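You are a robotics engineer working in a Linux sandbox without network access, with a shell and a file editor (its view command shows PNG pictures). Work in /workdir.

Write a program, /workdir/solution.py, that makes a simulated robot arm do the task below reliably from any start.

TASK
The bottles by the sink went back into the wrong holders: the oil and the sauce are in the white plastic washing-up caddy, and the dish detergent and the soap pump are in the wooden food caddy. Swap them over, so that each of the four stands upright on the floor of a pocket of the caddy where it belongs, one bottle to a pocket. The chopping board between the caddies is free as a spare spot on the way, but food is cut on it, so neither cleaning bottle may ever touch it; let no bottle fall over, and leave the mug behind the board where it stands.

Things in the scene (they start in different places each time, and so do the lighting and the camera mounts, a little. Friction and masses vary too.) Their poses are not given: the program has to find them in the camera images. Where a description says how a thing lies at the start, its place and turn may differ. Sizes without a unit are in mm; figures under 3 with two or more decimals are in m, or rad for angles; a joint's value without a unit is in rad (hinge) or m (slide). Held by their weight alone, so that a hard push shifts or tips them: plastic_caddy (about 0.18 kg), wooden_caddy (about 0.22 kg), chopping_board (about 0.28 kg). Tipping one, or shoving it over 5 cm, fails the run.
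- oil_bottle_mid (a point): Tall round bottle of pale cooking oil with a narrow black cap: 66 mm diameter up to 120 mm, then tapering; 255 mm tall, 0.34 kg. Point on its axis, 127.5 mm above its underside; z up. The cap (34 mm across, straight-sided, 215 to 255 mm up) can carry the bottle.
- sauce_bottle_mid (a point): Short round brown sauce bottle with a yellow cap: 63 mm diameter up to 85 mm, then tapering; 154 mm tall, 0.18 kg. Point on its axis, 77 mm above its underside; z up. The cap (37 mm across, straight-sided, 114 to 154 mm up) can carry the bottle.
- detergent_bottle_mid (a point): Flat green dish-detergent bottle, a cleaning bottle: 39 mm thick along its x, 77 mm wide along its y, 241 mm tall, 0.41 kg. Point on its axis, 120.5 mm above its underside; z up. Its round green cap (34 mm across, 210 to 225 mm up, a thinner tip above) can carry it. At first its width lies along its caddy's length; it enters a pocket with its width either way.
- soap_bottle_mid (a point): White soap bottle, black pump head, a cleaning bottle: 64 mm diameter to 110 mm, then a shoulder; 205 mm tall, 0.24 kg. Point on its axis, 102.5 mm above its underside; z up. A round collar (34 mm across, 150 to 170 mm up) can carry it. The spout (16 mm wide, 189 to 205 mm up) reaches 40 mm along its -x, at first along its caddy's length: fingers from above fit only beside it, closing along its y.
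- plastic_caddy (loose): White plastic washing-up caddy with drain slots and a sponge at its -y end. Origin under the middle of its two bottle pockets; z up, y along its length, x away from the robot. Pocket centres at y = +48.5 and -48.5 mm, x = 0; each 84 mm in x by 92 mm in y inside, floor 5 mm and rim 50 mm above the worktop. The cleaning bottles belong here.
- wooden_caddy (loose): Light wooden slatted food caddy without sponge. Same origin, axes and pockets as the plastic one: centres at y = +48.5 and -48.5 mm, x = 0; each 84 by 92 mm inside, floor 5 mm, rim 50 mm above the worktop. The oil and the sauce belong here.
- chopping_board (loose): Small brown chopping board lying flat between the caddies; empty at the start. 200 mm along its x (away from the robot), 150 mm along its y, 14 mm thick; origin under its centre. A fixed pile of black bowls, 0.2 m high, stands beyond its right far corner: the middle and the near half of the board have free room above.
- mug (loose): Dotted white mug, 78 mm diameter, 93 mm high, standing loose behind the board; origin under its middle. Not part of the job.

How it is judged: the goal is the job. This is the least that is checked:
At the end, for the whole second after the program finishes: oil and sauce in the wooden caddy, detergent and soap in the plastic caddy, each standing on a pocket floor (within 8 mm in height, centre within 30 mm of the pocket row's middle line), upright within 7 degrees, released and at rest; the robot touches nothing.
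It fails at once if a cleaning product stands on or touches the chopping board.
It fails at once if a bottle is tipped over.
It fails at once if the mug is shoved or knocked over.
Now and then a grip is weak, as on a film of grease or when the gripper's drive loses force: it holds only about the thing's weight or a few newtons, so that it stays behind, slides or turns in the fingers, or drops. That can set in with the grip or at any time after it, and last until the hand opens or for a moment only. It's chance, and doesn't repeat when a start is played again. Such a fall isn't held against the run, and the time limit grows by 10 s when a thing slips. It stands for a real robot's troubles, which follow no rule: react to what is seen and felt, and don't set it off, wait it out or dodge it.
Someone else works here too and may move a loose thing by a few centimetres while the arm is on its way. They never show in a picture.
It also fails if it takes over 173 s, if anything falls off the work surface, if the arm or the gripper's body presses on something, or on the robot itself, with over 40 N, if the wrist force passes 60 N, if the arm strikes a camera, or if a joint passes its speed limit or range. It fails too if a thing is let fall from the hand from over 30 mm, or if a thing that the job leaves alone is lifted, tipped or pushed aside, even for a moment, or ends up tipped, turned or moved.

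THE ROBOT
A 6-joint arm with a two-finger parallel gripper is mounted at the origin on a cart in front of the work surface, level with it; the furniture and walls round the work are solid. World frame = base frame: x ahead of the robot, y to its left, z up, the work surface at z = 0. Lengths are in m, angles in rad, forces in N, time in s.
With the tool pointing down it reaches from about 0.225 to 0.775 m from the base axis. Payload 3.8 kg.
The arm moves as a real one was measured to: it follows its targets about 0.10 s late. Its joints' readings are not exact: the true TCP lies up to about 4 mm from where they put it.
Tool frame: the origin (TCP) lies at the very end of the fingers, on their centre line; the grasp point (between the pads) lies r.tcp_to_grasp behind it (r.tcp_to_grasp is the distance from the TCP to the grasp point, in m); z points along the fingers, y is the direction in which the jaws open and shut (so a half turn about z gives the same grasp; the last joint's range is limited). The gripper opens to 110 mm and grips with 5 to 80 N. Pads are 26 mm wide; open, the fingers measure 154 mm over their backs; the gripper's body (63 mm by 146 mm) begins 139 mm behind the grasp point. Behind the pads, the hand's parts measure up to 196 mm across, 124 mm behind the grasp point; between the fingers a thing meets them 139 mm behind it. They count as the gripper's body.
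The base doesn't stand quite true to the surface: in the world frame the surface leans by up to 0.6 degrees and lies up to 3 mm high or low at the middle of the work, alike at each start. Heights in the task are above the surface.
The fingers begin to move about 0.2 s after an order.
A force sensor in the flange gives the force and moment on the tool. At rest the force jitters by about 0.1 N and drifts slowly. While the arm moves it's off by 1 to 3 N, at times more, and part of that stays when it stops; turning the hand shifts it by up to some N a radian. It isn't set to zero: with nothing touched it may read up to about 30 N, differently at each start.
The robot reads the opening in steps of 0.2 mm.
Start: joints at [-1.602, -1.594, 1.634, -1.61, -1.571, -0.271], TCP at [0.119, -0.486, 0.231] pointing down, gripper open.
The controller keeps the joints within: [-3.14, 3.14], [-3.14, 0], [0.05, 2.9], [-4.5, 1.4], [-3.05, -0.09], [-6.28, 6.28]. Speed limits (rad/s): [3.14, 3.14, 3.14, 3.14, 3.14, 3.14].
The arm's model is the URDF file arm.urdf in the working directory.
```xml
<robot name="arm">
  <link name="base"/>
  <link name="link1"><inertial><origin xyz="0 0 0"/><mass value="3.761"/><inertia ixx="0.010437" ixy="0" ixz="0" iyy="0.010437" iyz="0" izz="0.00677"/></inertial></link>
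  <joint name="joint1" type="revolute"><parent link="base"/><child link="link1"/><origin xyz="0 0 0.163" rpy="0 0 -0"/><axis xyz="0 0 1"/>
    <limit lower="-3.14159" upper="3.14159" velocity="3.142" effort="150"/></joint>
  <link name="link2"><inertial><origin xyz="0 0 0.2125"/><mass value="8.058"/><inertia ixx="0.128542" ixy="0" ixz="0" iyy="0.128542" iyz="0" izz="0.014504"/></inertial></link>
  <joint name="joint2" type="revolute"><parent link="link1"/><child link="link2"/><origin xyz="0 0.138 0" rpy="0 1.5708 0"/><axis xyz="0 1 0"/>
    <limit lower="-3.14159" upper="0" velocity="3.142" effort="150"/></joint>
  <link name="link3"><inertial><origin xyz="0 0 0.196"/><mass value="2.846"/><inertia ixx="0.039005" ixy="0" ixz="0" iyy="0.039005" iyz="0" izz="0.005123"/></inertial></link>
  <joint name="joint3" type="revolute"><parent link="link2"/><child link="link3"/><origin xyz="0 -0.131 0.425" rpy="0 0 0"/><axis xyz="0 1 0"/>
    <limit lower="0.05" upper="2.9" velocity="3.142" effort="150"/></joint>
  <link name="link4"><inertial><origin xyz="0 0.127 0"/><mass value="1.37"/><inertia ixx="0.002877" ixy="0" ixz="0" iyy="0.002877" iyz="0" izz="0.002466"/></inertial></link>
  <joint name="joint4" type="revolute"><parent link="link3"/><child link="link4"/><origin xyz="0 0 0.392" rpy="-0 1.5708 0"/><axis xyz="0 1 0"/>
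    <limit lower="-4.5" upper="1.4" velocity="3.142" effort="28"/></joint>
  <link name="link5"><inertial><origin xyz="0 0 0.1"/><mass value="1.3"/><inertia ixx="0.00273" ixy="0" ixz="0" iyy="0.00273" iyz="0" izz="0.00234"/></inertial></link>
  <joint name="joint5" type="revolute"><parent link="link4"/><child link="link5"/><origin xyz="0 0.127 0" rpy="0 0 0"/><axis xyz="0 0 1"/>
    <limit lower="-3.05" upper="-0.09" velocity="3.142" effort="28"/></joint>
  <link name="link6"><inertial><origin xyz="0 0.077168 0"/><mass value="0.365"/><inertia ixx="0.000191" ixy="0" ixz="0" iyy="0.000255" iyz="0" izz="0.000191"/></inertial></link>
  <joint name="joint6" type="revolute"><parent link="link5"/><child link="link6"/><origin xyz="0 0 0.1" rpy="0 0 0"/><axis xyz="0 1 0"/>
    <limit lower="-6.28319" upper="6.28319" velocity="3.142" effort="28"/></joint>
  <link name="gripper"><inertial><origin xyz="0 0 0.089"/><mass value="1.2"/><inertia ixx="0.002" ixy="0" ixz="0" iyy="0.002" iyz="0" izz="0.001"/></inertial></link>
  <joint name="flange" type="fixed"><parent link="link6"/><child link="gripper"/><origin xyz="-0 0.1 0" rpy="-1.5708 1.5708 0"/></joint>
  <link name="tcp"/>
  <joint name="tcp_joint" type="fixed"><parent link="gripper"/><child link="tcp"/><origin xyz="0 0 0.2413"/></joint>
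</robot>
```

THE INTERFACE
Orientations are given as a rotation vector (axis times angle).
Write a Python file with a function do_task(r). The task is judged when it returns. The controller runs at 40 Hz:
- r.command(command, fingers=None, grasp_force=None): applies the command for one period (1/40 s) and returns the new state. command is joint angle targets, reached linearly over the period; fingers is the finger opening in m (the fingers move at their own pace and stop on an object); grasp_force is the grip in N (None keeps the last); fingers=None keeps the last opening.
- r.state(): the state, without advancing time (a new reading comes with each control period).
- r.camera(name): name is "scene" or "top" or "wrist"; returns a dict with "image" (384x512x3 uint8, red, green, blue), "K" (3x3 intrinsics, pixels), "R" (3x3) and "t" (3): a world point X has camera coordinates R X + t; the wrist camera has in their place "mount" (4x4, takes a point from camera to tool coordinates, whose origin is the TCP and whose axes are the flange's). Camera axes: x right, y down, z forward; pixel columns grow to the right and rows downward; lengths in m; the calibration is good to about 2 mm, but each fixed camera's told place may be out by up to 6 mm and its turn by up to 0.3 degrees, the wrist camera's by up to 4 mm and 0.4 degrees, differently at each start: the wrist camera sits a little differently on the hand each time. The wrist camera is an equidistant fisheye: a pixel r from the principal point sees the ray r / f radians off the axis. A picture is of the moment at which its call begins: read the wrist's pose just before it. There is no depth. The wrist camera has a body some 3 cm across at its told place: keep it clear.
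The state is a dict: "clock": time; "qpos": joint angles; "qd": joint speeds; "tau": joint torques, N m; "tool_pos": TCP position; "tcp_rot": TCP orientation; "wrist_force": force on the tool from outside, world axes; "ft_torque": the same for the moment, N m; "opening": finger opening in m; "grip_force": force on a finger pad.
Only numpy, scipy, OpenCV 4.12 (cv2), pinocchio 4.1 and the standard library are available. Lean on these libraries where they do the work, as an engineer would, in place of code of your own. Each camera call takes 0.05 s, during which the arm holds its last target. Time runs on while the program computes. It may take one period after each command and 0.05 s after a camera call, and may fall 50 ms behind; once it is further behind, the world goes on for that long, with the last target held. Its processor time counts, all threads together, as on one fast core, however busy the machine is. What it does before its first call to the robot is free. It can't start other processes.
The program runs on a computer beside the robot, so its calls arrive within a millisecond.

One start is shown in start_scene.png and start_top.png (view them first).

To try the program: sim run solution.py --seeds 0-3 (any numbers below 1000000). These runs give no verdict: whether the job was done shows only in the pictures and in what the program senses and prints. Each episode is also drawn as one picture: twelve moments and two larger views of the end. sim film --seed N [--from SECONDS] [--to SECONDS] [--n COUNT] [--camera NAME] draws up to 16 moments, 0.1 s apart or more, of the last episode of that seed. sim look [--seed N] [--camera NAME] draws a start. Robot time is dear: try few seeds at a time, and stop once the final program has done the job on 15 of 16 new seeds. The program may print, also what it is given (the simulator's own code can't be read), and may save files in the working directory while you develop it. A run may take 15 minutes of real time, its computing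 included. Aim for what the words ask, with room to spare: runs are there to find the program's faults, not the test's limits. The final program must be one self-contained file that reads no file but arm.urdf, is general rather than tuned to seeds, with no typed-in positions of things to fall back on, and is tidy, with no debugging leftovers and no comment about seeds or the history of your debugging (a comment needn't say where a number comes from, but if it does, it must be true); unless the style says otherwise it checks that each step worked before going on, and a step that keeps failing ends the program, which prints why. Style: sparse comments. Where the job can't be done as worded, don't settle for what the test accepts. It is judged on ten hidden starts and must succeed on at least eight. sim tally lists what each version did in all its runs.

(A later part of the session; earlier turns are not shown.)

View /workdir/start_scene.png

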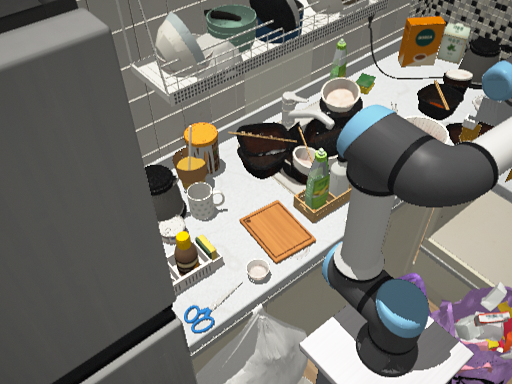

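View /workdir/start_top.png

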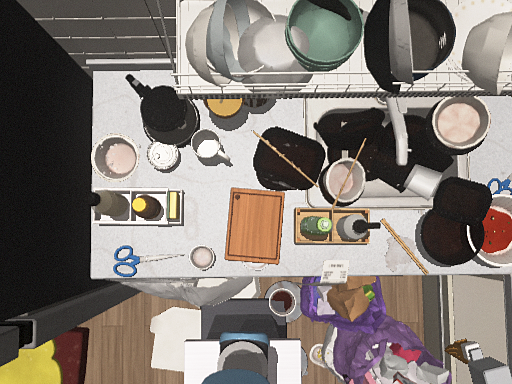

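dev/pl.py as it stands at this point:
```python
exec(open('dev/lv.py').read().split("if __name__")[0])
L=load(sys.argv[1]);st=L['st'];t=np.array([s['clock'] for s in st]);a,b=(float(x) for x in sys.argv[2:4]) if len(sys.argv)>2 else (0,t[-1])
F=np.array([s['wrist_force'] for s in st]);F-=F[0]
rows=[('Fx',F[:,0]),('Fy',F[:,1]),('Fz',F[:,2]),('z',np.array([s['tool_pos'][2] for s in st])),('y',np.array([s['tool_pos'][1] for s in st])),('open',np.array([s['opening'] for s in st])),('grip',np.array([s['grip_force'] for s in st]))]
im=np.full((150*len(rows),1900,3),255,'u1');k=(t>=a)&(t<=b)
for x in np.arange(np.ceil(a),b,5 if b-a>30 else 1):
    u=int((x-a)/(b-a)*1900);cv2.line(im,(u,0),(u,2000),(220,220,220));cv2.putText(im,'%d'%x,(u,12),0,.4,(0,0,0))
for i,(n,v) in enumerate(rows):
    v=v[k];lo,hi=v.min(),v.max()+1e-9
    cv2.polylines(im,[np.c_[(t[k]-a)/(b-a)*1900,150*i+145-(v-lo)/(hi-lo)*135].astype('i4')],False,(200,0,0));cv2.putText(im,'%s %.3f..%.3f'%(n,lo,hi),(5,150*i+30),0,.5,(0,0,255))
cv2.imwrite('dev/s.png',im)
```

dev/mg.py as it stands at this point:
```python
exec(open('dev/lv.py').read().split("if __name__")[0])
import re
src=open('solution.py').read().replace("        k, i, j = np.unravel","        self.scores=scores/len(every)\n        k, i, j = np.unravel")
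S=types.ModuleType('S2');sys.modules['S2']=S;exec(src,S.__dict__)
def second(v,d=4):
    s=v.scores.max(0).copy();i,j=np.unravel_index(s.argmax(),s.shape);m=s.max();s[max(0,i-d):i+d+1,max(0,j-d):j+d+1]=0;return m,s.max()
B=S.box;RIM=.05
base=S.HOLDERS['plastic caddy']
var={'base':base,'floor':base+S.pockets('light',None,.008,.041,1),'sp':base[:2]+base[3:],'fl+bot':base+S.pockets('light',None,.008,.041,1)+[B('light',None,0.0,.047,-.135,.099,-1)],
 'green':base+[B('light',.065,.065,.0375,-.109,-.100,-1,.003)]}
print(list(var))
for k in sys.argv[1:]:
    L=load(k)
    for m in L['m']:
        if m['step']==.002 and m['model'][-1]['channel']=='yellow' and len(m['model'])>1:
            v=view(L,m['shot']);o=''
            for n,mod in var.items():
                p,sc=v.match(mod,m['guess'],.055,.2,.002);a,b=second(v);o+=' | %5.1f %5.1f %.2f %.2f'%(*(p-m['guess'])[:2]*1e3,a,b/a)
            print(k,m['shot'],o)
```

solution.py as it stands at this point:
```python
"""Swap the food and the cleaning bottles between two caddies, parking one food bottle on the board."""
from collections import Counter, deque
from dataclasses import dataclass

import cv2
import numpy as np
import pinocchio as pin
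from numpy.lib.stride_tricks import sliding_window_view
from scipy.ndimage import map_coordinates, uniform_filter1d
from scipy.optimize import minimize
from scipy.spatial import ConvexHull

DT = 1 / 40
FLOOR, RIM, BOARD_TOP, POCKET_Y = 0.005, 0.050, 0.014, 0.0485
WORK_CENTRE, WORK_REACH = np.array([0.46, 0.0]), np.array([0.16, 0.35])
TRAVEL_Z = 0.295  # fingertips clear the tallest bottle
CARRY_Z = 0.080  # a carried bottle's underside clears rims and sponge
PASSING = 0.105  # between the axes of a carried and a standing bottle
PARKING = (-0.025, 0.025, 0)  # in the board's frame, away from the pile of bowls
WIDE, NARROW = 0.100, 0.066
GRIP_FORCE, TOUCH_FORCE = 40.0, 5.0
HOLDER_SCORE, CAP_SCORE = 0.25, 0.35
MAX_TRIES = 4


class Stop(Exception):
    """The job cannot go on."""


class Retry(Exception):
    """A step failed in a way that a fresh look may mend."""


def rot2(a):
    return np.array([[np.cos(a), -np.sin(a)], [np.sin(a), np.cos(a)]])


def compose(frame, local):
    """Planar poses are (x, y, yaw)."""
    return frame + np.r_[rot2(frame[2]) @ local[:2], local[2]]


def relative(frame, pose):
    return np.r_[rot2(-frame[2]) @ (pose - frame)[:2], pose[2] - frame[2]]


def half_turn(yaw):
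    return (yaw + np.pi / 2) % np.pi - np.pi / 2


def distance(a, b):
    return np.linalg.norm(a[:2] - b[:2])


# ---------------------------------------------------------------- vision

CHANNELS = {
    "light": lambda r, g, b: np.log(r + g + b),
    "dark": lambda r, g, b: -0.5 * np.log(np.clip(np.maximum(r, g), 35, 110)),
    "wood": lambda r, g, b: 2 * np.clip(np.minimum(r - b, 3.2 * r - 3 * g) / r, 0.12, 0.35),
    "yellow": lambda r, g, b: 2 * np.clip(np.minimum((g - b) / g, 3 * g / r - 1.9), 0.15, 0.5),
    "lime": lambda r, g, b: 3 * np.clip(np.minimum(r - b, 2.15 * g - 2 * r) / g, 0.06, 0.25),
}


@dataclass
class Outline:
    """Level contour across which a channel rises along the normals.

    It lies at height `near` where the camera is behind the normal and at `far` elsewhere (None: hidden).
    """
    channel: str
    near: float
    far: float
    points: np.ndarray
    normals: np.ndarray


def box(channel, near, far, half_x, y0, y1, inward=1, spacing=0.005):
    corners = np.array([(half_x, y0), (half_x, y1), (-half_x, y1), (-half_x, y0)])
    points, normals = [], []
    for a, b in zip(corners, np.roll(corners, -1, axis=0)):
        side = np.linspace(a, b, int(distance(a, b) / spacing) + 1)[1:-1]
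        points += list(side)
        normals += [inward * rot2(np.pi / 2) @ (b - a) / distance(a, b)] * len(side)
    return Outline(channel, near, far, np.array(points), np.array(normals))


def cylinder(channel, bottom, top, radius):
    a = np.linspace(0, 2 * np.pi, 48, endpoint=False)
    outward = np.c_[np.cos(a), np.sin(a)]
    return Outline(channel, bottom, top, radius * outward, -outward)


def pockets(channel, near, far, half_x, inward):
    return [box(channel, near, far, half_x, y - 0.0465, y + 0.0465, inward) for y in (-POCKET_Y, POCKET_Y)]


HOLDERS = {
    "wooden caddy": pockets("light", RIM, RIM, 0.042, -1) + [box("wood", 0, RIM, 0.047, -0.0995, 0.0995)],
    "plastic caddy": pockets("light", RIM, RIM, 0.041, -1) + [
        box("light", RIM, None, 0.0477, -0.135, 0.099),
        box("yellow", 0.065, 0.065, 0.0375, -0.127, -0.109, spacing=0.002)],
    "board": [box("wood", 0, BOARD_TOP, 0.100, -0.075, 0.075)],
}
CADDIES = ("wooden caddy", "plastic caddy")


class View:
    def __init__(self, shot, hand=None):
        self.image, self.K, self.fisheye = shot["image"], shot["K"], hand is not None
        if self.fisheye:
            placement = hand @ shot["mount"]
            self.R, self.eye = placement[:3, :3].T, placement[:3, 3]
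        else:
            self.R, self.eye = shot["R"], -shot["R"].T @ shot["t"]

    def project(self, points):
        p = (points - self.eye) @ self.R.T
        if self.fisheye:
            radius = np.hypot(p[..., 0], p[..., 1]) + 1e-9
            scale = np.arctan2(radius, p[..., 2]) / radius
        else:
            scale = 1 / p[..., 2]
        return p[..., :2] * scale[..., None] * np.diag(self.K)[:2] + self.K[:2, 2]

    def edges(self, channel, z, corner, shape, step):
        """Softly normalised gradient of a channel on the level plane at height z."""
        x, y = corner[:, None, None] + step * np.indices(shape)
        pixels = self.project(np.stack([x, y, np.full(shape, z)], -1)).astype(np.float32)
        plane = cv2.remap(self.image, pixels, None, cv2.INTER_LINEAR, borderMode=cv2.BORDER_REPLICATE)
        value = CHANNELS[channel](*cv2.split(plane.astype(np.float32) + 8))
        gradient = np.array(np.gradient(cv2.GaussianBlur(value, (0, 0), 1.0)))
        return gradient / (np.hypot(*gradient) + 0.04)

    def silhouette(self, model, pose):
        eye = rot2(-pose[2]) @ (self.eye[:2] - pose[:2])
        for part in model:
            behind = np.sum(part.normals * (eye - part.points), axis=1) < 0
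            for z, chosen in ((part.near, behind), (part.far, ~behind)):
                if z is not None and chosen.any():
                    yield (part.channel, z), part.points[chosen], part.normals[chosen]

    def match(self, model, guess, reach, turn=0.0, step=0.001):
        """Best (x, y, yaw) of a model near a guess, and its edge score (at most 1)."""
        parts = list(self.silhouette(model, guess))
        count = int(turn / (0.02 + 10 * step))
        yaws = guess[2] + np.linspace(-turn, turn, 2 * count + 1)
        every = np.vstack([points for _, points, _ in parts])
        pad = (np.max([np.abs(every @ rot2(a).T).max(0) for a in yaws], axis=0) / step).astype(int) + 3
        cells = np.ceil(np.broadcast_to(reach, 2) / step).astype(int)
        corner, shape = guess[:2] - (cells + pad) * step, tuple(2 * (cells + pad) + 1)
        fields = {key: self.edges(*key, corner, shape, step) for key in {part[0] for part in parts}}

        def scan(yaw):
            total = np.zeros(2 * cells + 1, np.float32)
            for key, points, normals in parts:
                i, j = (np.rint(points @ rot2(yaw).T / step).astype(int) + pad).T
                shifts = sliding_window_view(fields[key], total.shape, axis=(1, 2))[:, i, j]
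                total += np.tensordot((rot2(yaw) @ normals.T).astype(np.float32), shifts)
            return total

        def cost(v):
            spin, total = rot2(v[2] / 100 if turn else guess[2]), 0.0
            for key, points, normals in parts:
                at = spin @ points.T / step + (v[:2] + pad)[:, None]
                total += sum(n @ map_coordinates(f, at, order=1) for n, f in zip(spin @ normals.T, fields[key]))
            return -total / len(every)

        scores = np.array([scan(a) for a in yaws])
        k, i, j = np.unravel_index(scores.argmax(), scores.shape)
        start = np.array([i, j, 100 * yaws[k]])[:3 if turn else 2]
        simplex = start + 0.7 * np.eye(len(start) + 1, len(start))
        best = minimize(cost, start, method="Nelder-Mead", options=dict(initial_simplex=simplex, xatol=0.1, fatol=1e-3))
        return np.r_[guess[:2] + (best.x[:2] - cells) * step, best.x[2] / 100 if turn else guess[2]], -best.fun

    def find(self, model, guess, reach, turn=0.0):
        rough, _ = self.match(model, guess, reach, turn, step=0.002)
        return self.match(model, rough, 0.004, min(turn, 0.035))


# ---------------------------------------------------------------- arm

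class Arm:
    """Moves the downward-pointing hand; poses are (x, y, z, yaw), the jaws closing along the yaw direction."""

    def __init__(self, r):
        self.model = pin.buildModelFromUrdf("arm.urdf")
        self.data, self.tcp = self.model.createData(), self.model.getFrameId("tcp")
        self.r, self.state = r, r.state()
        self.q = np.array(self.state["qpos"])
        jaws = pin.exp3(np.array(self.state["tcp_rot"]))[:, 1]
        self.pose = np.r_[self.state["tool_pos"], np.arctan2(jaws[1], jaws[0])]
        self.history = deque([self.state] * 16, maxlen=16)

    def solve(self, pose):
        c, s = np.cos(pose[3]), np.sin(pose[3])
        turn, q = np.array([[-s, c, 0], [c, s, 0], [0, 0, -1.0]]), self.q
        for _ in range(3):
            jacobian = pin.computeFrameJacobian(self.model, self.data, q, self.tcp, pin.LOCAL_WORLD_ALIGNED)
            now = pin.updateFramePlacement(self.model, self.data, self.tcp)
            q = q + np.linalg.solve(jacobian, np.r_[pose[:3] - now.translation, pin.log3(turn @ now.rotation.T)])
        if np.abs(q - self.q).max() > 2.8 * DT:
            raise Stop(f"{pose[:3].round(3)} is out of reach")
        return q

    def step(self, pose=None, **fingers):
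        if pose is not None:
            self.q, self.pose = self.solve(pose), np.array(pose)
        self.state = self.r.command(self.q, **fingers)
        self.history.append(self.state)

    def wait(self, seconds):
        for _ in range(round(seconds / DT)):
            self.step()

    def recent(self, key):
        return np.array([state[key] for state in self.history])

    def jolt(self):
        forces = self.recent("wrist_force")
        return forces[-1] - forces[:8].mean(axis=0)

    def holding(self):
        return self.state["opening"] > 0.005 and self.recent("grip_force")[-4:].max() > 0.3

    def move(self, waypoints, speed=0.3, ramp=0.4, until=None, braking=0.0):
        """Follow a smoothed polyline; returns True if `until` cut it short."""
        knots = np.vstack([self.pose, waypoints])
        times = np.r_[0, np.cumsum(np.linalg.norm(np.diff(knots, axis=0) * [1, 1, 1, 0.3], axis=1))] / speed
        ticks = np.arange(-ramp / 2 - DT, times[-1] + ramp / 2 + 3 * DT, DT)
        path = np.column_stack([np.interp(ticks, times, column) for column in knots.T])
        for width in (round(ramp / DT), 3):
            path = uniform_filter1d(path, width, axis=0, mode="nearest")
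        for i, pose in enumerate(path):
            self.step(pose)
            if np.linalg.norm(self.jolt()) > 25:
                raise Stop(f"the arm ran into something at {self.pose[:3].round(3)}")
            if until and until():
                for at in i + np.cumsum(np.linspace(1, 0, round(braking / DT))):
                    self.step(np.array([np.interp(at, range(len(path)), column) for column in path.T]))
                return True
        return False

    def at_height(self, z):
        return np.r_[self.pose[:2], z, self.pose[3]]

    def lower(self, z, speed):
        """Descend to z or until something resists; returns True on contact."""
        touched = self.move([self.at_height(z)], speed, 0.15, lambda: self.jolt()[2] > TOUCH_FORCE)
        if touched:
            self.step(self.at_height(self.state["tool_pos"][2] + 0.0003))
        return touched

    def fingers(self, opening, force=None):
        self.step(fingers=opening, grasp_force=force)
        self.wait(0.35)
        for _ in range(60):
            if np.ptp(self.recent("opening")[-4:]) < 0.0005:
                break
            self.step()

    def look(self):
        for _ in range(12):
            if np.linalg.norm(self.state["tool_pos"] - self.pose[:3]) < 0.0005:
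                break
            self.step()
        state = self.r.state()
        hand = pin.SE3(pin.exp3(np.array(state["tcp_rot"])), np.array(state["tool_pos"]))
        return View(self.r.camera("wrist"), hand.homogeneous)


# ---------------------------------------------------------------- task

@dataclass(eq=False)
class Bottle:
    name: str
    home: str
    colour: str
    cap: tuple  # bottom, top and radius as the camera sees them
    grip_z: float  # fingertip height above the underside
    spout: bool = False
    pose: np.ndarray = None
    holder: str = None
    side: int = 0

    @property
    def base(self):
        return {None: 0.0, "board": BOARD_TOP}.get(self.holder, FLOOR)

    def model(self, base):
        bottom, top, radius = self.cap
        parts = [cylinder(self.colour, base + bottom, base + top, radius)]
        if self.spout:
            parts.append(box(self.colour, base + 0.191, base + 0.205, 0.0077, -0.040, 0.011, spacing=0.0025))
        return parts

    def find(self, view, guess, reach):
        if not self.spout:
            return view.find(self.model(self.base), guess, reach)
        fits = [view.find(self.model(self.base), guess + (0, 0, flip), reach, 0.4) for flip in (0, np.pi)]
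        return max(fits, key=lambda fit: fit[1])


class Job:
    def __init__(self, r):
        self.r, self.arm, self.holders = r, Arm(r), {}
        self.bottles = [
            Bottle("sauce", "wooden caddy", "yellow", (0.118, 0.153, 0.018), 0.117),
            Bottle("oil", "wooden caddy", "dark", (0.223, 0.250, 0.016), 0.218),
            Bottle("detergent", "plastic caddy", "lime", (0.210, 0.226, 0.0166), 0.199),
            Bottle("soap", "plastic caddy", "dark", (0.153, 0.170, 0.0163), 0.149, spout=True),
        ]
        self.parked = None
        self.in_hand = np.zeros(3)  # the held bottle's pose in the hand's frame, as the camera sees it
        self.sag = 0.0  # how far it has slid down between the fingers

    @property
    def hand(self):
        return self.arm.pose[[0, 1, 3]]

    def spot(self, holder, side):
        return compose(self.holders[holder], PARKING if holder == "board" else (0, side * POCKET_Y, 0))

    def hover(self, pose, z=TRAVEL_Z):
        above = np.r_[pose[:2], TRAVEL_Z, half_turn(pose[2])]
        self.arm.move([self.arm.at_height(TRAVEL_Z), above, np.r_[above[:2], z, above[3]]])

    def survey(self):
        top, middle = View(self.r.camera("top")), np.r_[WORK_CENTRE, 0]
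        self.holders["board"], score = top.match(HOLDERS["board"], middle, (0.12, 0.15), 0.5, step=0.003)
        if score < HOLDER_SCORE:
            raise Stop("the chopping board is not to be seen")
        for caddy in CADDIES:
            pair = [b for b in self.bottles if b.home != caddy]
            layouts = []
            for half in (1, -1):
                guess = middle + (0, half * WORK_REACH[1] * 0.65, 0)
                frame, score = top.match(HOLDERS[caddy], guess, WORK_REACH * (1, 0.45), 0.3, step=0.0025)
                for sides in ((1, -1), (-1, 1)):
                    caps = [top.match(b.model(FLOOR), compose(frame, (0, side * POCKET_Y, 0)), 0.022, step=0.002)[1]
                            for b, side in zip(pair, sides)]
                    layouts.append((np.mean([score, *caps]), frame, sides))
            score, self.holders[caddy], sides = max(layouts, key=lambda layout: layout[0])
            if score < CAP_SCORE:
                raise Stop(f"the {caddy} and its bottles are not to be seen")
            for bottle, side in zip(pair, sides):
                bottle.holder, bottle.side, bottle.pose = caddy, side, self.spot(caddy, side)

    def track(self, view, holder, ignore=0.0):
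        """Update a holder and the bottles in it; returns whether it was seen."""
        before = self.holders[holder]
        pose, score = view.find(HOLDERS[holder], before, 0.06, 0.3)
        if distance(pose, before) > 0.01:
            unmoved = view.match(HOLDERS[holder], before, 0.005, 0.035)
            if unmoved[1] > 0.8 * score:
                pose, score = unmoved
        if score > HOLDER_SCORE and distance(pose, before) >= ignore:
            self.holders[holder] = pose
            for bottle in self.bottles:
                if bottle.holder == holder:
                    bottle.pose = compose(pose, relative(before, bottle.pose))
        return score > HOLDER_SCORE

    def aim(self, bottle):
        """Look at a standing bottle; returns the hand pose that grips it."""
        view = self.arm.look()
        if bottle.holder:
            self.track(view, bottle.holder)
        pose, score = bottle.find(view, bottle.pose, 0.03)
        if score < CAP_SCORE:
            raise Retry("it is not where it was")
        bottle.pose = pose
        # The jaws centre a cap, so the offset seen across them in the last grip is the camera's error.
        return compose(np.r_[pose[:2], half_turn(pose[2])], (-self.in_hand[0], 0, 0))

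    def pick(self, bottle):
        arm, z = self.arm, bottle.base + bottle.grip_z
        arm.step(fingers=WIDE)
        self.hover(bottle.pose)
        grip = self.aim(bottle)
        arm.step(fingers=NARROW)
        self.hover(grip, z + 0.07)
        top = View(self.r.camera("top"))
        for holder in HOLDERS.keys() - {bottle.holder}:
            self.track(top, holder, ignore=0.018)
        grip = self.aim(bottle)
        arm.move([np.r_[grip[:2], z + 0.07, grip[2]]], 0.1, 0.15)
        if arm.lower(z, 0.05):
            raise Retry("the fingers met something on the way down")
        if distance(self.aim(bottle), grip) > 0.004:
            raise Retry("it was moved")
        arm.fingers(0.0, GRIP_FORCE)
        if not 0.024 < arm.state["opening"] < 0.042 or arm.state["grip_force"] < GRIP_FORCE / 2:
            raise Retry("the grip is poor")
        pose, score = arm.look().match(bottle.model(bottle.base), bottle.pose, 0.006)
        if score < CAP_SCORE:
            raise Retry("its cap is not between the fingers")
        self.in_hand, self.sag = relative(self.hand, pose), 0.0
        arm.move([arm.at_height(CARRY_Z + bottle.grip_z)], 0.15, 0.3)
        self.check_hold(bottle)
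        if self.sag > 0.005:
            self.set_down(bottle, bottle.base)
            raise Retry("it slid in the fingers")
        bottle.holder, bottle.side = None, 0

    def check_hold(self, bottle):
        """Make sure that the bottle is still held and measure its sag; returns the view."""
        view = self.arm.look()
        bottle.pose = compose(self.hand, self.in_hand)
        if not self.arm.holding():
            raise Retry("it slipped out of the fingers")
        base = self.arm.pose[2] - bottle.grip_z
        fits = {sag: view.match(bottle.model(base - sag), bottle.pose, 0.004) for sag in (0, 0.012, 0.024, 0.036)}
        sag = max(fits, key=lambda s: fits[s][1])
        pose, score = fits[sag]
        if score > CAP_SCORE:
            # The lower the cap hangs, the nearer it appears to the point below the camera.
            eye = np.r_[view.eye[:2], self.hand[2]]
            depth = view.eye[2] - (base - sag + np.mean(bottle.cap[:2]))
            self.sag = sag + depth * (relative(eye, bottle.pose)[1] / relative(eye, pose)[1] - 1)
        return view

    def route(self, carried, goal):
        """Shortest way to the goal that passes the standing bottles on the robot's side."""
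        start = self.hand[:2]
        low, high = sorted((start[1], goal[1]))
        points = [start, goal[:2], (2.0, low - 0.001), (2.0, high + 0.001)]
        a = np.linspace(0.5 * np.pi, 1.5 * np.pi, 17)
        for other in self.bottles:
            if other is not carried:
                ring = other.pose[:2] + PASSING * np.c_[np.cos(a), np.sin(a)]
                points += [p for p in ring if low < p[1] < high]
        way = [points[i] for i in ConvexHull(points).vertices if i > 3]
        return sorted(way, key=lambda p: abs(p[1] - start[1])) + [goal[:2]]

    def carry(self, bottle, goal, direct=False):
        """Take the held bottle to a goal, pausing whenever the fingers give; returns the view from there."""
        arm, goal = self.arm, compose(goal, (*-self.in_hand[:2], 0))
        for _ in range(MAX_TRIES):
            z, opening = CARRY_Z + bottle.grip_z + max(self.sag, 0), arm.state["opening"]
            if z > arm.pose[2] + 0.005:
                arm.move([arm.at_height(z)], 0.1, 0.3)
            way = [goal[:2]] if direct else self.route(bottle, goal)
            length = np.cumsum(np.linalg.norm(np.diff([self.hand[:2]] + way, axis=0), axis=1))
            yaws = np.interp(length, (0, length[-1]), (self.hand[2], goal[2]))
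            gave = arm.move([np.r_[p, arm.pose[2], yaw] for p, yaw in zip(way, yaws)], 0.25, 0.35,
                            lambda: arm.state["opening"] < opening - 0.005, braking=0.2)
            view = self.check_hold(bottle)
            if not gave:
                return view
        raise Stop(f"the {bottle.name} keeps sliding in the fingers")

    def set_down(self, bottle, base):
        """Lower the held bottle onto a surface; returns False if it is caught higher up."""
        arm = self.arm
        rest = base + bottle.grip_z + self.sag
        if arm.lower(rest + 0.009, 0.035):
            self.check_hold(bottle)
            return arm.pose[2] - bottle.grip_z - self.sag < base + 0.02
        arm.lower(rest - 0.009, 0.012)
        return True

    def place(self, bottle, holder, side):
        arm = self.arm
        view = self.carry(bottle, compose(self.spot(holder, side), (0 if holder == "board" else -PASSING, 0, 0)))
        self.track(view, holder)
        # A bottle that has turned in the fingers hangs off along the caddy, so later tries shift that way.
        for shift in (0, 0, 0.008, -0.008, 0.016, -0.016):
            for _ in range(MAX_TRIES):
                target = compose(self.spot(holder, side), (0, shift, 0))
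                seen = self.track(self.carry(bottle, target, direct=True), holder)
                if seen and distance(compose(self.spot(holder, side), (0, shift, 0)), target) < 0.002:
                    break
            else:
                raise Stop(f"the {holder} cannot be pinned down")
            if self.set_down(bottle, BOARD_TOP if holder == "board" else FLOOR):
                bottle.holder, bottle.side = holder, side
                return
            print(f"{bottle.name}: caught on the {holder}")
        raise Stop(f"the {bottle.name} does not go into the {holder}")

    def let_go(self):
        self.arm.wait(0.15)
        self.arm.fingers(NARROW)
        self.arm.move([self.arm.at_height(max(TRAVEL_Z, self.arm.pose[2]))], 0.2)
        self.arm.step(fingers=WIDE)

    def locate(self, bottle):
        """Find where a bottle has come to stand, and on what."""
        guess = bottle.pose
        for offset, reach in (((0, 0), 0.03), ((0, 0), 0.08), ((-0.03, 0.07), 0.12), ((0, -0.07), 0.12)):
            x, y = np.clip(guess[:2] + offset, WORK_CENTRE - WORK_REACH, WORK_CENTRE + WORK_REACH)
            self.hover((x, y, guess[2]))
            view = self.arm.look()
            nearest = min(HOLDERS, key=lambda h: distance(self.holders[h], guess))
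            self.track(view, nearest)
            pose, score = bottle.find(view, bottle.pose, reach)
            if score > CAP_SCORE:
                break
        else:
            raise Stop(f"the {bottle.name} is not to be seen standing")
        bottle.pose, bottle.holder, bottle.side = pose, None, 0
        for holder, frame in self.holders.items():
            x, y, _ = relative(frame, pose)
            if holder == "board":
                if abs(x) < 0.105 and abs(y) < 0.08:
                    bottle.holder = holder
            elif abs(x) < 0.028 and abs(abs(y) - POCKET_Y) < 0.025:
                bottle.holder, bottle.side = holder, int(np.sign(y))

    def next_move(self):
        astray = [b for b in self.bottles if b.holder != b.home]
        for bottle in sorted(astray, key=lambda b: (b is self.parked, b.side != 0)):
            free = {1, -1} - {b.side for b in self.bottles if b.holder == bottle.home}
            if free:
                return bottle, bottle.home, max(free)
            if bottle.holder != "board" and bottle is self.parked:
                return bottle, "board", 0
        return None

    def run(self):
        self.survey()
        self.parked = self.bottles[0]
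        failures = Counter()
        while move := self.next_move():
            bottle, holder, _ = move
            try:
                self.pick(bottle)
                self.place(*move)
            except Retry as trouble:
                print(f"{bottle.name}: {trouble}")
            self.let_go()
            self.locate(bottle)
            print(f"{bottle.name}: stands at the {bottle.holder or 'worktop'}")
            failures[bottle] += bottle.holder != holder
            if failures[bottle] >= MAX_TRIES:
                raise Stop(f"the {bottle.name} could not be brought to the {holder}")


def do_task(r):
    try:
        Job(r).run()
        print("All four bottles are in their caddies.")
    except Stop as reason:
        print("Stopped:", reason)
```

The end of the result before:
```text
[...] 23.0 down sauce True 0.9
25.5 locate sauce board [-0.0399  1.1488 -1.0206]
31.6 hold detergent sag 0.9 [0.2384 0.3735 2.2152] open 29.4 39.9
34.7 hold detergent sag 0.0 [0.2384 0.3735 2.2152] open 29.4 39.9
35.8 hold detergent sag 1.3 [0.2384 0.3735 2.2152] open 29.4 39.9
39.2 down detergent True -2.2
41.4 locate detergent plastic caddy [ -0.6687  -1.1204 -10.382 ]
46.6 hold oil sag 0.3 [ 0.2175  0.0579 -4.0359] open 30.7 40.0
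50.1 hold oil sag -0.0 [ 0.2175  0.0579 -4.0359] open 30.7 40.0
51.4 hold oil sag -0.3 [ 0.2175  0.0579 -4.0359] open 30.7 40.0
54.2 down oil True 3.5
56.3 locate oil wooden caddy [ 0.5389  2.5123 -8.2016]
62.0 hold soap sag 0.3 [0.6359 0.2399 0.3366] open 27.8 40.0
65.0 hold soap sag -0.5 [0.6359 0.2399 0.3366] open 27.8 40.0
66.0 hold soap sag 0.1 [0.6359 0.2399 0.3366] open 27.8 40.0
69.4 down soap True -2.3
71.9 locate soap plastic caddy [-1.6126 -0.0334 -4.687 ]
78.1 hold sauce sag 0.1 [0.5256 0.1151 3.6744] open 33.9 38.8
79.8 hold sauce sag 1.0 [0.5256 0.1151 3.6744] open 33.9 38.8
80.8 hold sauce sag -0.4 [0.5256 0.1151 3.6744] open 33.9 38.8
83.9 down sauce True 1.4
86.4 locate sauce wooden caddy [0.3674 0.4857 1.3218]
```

```bash
cd /workdir; python dev/pl.py 18764 5 11; cat > dev/sc.py <<'E'
exec(open('dev/lv.py').read().split("if __name__")[0])
from collections import defaultdict
D=defaultdict(list)
for k in sys.argv[1:]:
    L=load(k)
    best={}
    for m in L['m']:
        if m['step']>.0015:continue
        o=m['model'][-1];ch=o['channel'];key=(L['shots'][m['shot']][0],m['fn'],ch,len(m['model']),len(o['points']))
        best[key,m['shot']]=max(best.get((key,m['shot']),-1),m['sc'])
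    for (key,i),sc in best.items():D[key].append((round(sc,2),k,i))
for k,v in sorted(D.items()):print(k,len(v),'med %.2f'%np.median([x[0] for x in v]),[(float(a),b,c) for a,b,c in sorted(v)[:3]])
E
python dev/sc.py 18706 18692 18764 18711
```

View /workdir/dev/s.png

View /workdir/pics/film_17_3.png

```text
('top', 'track', 'yellow', 4, 88) 2 med 0.39 [(0.29, '18711', 11), (0.48, '18706', 11)]
('top', 'track/find', 'wood', 1, 136) 17 med 0.60 [(0.4, '18692', 20), (0.56, '18711', 20), (0.57, '18706', 20)]
('top', 'track/find', 'wood', 3, 110) 13 med 0.64 [(0.48, '18711', 2), (0.49, '18711', 38), (0.5, '18711', 20)]
('top', 'track/find', 'yellow', 4, 88) 12 med 0.45 [(0.31, '18711', 29), (0.32, '18711', 11), (0.32, '18711', 38)]
('wrist', 'check_hold', 'dark', 1, 48) 12 med 0.77 [(0.64, '18764', 32), (0.66, '18764', 33), (0.75, '18711', 24)]
('wrist', 'check_hold', 'dark', 2, 48) 12 med 0.49 [(0.47, '18711', 34), (0.47, '18711', 35), (0.48, '18692', 34)]
('wrist', 'check_hold', 'lime', 1, 48) 12 med 0.72 [(0.68, '18706', 16), (0.68, '18706', 17), (0.71, '18706', 15)]
('wrist', 'check_hold', 'yellow', 1, 48) 25 med 0.72 [(0.68, '18706', 8), (0.68, '18706', 42), (0.68, '18706', 44)]
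('wrist', 'find/find', 'dark', 1, 48) 16 med 0.78 [(0.63, '18764', 34), (0.75, '18706', 27), (0.76, '18706', 19)]
('wrist', 'find/find', 'dark', 2, 48) 16 med 0.54 [(0.45, '18706', 28), (0.46, '18706', 36), (0.49, '18706', 30)]
('wrist', 'find/find', 'lime', 1, 48) 16 med 0.76 [(0.73, '18711', 18), (0.75, '18706', 10), (0.75, '18706', 12)]
('wrist', 'find/find', 'yellow', 1, 48) 36 med 0.80 [(0.72, '18706', 9), (0.72, '18706', 37), (0.72, '18706', 39)]
('wrist', 'pick', 'dark', 1, 48) 4 med 0.76 [(0.74, '18692', 23), (0.74, '18711', 23), (0.78, '18706', 23)]
('wrist', 'pick', 'dark', 2, 48) 4 med 0.48 [(0.48, '18711', 32), (0.48, '18764', 39), (0.49, '18706', 32)]
('wrist', 'pick', 'lime', 1, 48) 4 med 0.74 [(0.71, '18764', 21), (0.74, '18711', 14), (0.75, '18706', 14)]
('wrist', 'pick', 'yellow', 1, 48) 9 med 0.73 [(0.64, '18711', 41), (0.67, '18706', 41), (0.71, '18706', 5)]
('wrist', 'track', 'yellow', 4, 88) 4 med 0.30 [(0.26, '18706', 1), (0.29, '18711', 1), (0.32, '18711', 4)]
('wrist', 'track/find', 'wood', 1, 136) 24 med 0.51 [(0.39, '18711', 40), (0.42, '18764', 14), (0.43, '18692', 7)]
('wrist', 'track/find', 'wood', 3, 110) 48 med 0.59 [(0.29, '18764', 51), (0.31, '18711', 43), (0.34, '18706', 44)]
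('wrist', 'track/find', 'yellow', 4, 88) 52 med 0.53 [(0.22, '18711', 4), (0.27, '18764', 4), (0.28, '18692', 4)]
```

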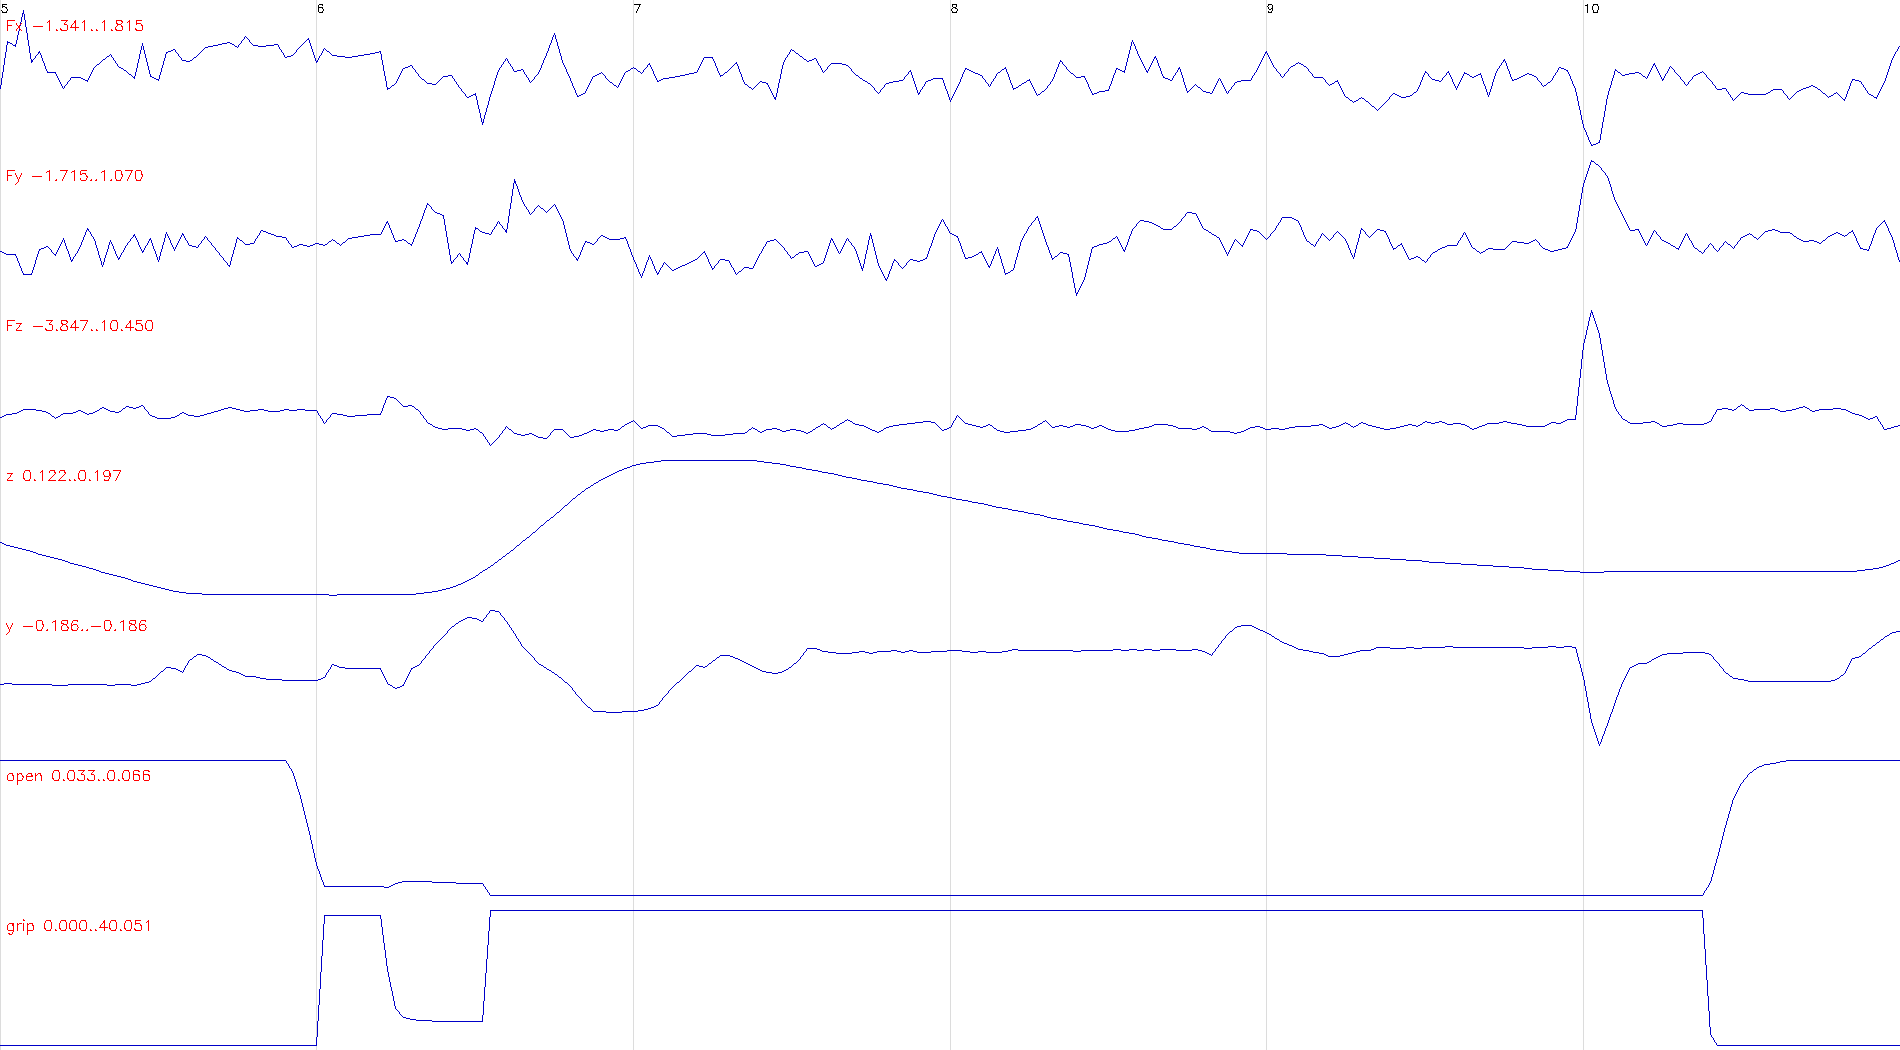

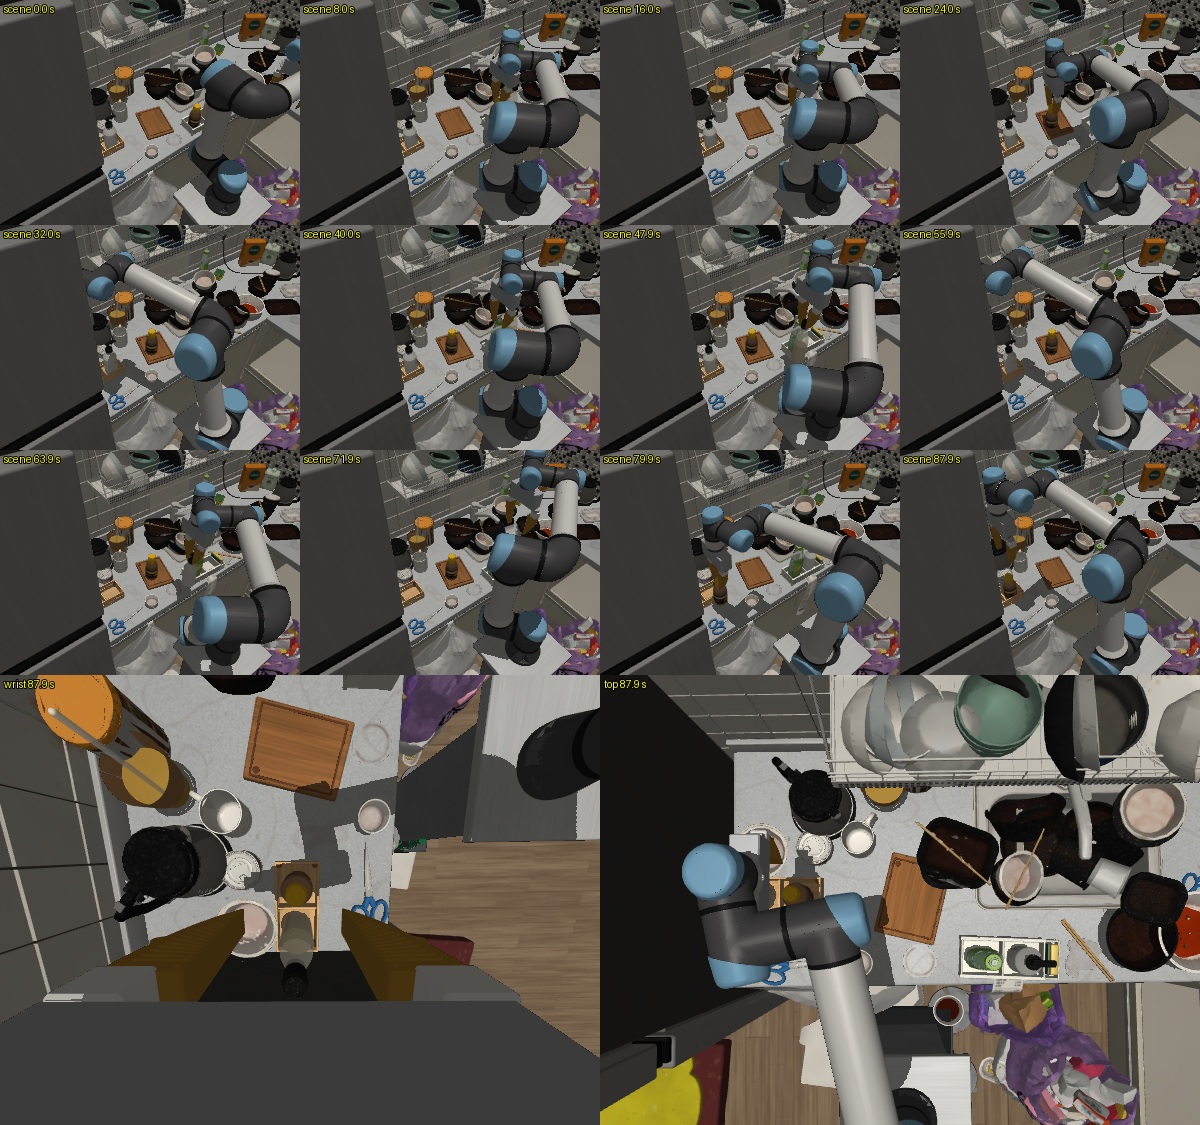

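```bash
cd /workdir; cat > dev/mv.py <<'E'
exec(open('dev/mg.py').read().split("B=S.box")[0])
rng=np.random.default_rng(0);T=[];n=0;bad=0;R=[]
for k in sys.argv[1:]:
    L=load(k)
    for m in L['m']:
        if m['step']==.002 and m['fn']=='track/find':
            h={1:'board',3:'wooden caddy'}.get(len(m['model']),'plastic caddy');v=view(L,m['shot'])
            p0,s0=v.match(S.HOLDERS[h],m['guess'],.02,.05)
            v.match(S.HOLDERS[h],p0,.06,.3,.002);a,b=second(v,4);R.append((b/a,a,k,m['shot'],h,v.fisheye,p0))
            for t in range(2):
                an=rng.uniform(0,6.28);g=p0+np.r_[.04*np.cos(an),.04*np.sin(an),rng.uniform(-.15,.15)]
                j=S.Job.__new__(S.Job);j.holders={h:g};j.bottles=[];ok=j.track(v,h);e=S.distance(j.holders[h],p0);n+=1
                if e>(.003 if v.fisheye else .008) or not ok:bad+=1;print(k,m['shot'],h,v.fisheye,ok,'%.1f %.2f'%(e*1e3,s0))
print(n,bad);R.sort(key=lambda r:-r[0])
for r in R[:15]:
    print('%.2f %.2f'%r[:2],r[2:6]);L=load(r[2]);T.append(tile(L,r[3],[dict(p=r[6],fn=r[2],sc=r[1],model=[vars(o) for o in S.HOLDERS[r[4]]])]))
sheet(T)
E
OMP_NUM_THREADS=1 python dev/mv.py 18706 18692 18764 18711
```

View /workdir/dev/t.png

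```text
18706 11 plastic caddy False True 9.2 0.48
18706 11 plastic caddy False True 9.5 0.48
18706 35 plastic caddy True True 4.7 0.39
18764 26 plastic caddy True True 9.3 0.41
18711 35 plastic caddy True True 3.6 0.35
332 5
0.99 0.36 ('18711', 11, 'plastic caddy', False)
0.98 0.35 ('18764', 42, 'plastic caddy', True)
0.98 0.24 ('18764', 11, 'plastic caddy', True)
0.98 0.49 ('18706', 11, 'plastic caddy', False)
0.97 0.49 ('18706', 29, 'plastic caddy', False)
0.97 0.52 ('18706', 38, 'plastic caddy', False)
0.96 0.24 ('18764', 4, 'plastic caddy', True)
0.92 0.28 ('18706', 4, 'plastic caddy', True)
0.92 0.37 ('18711', 38, 'plastic caddy', False)
0.91 0.42 ('18692', 35, 'plastic caddy', True)
0.91 0.26 ('18711', 4, 'plastic caddy', True)
0.90 0.44 ('18692', 31, 'wooden caddy', True)
0.90 0.55 ('18692', 37, 'board', True)
0.89 0.55 ('18692', 9, 'board', True)
0.88 0.37 ('18711', 44, 'wooden caddy', True)
```

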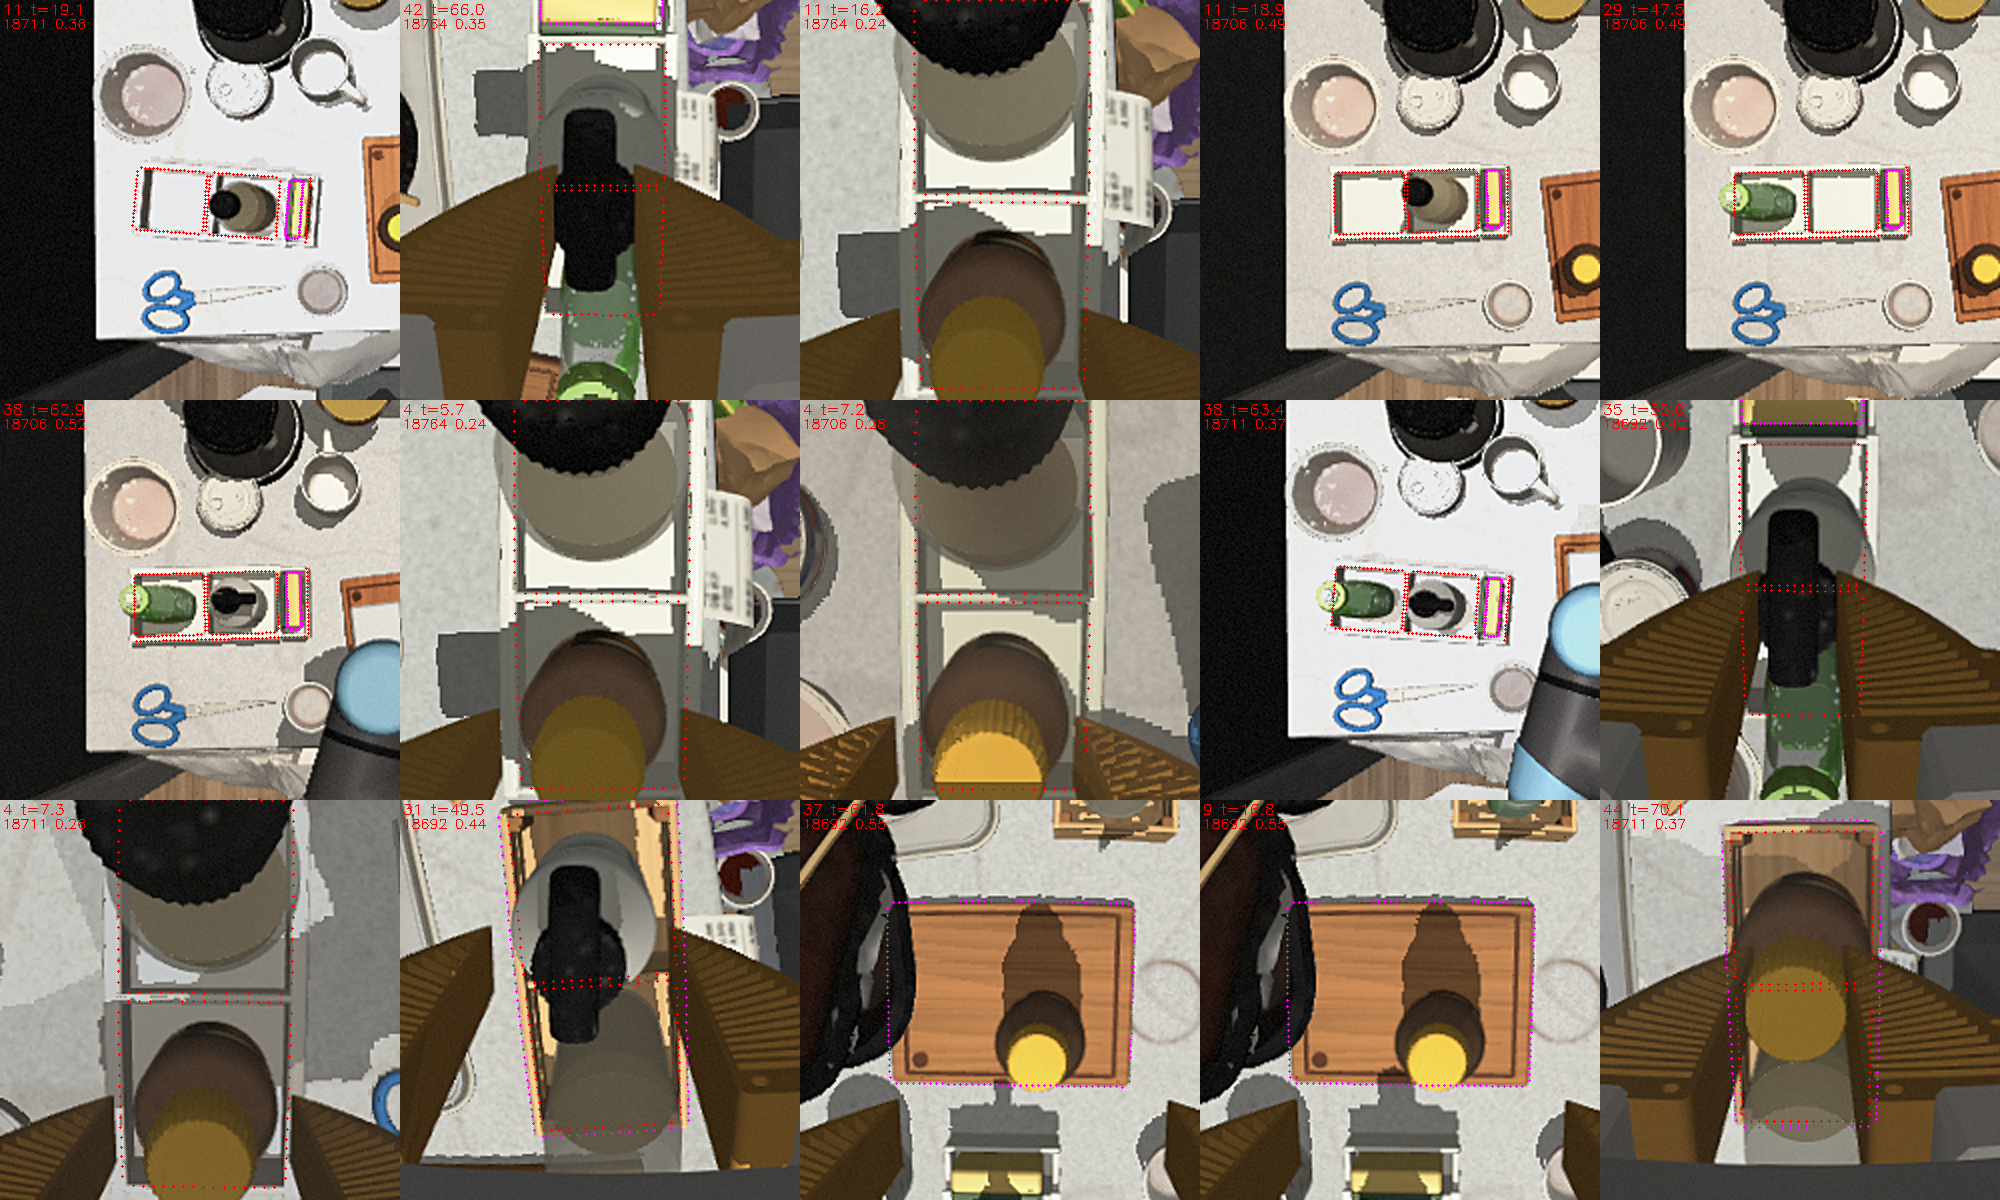

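```bash
cd /workdir; cat > dev/mv2.py <<'E'
exec(open('dev/lv.py').read().split("if __name__")[0])
from multiprocessing import Pool
base=open('solution.py').read().replace("        k, i, j = np.unravel","        self.scores=scores/len(every)\n        k, i, j = np.unravel")
def mod(src):
    M=types.ModuleType('S2');sys.modules['S2']=M;exec(src,M.__dict__);return M
Y=lambda s:s.replace("np.minimum((g - b) / g, 3 * g / r - 1.9)","np.minimum((np.minimum(r, g) - b) / g, 3 * g / r - 1.9)")
W=lambda s:s.replace("int(distance(a, b) / spacing) + 1","int(distance(a, b) / spacing * (2 if a[1] == b[1] else 1)) + 1").replace("-0.109, spacing=0.002","-0.109, spacing=0.003")
G=lambda s:s.replace("+ 0.04)","+ 0.02)")
G2=lambda s:s.replace("+ 0.04)","+ 0.08)")
var={'base':base,'Y':Y(base),'YW':W(Y(base)),'YWG':G(W(Y(base))),'YWG2':G2(W(Y(base)))}
Ls={k:load(k) for k in sys.argv[1:]}
def run(n):
    global S
    S=mod(var[n]);R=[]
    for k,L in Ls.items():
        truth={}
        for m in L['m']:
            if m['step']==.002 and m['fn']=='track/find' and L['shots'][m['shot']][0]=='wrist':
                h={1:'board',3:'wooden caddy'}.get(len(m['model']),'plastic caddy');truth.setdefault(h,[]).append(m)
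        for h,ms in truth.items():
            if h=='board':continue
            p0=np.median([m['p'] for m in ms],0)
            for m in ms:
                st=L['shots'][m['shot']][1]
                if st['grip_force']<1:continue
                v=view(L,m['shot']);p,sc=v.match(S.HOLDERS[h],p0,.06,.3,.002);s=v.scores.max(0);t=s[28:33,28:33].max();s[27:34,27:34]=0
                far=s.copy();far[21:40,21:40]=0
                R.append((s.max()/t,far.max()/t,t,k,m['shot'],h[0]))
    R.sort(reverse=True);return n,np.mean([r[0] for r in R]),max(r[1] for r in R),min(r[2] for r in R),['%.2f %.2f %.2f %s %d %s'%r for r in R[:5]]
for x in Pool(4).map(run,var):print(x)
E
OMP_NUM_THREADS=1 python dev/mv2.py 18706 18692 18764 18711 17947
```

```text
('base', np.float32(0.7281971), np.float32(0.83237714), np.float32(0.25689808), ['1.02 0.72 0.35 18764 42 p', '0.92 0.72 0.37 18711 44 w', '0.92 0.81 0.34 18692 44 w', '0.92 0.67 0.41 18711 35 p', '0.86 0.83 0.56 18692 26 w'])
('Y', np.float32(0.72244644), np.float32(0.83237714), np.float32(0.25689808), ['1.04 0.72 0.36 18764 42 p', '0.92 0.72 0.37 18711 44 w', '0.92 0.67 0.42 18711 35 p', '0.92 0.81 0.34 18692 44 w', '0.86 0.83 0.56 18692 26 w'])
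('YW', np.float32(0.7291529), np.float32(0.8372901), np.float32(0.24356261), ['0.98 0.74 0.32 18764 42 p', '0.94 0.72 0.37 18711 35 p', '0.87 0.60 0.34 18711 44 w', '0.84 0.84 0.24 18711 43 w', '0.84 0.68 0.30 18692 44 w'])
('YWG', np.float32(0.74278367), np.float32(0.90089816), np.float32(0.26799336), ['0.98 0.73 0.38 18764 42 p', '0.93 0.72 0.43 18711 35 p', '0.90 0.90 0.27 18711 43 w', '0.89 0.61 0.40 18711 44 w', '0.87 0.69 0.33 18692 44 w'])
('YWG2', np.float32(0.717777), np.float32(0.7891757), np.float32(0.20645674), ['0.99 0.75 0.26 18764 42 p', '0.94 0.72 0.30 18711 35 p', '0.86 0.61 0.27 18711 44 w', '0.82 0.67 0.25 18692 44 w', '0.82 0.62 0.29 18692 35 p'])
```

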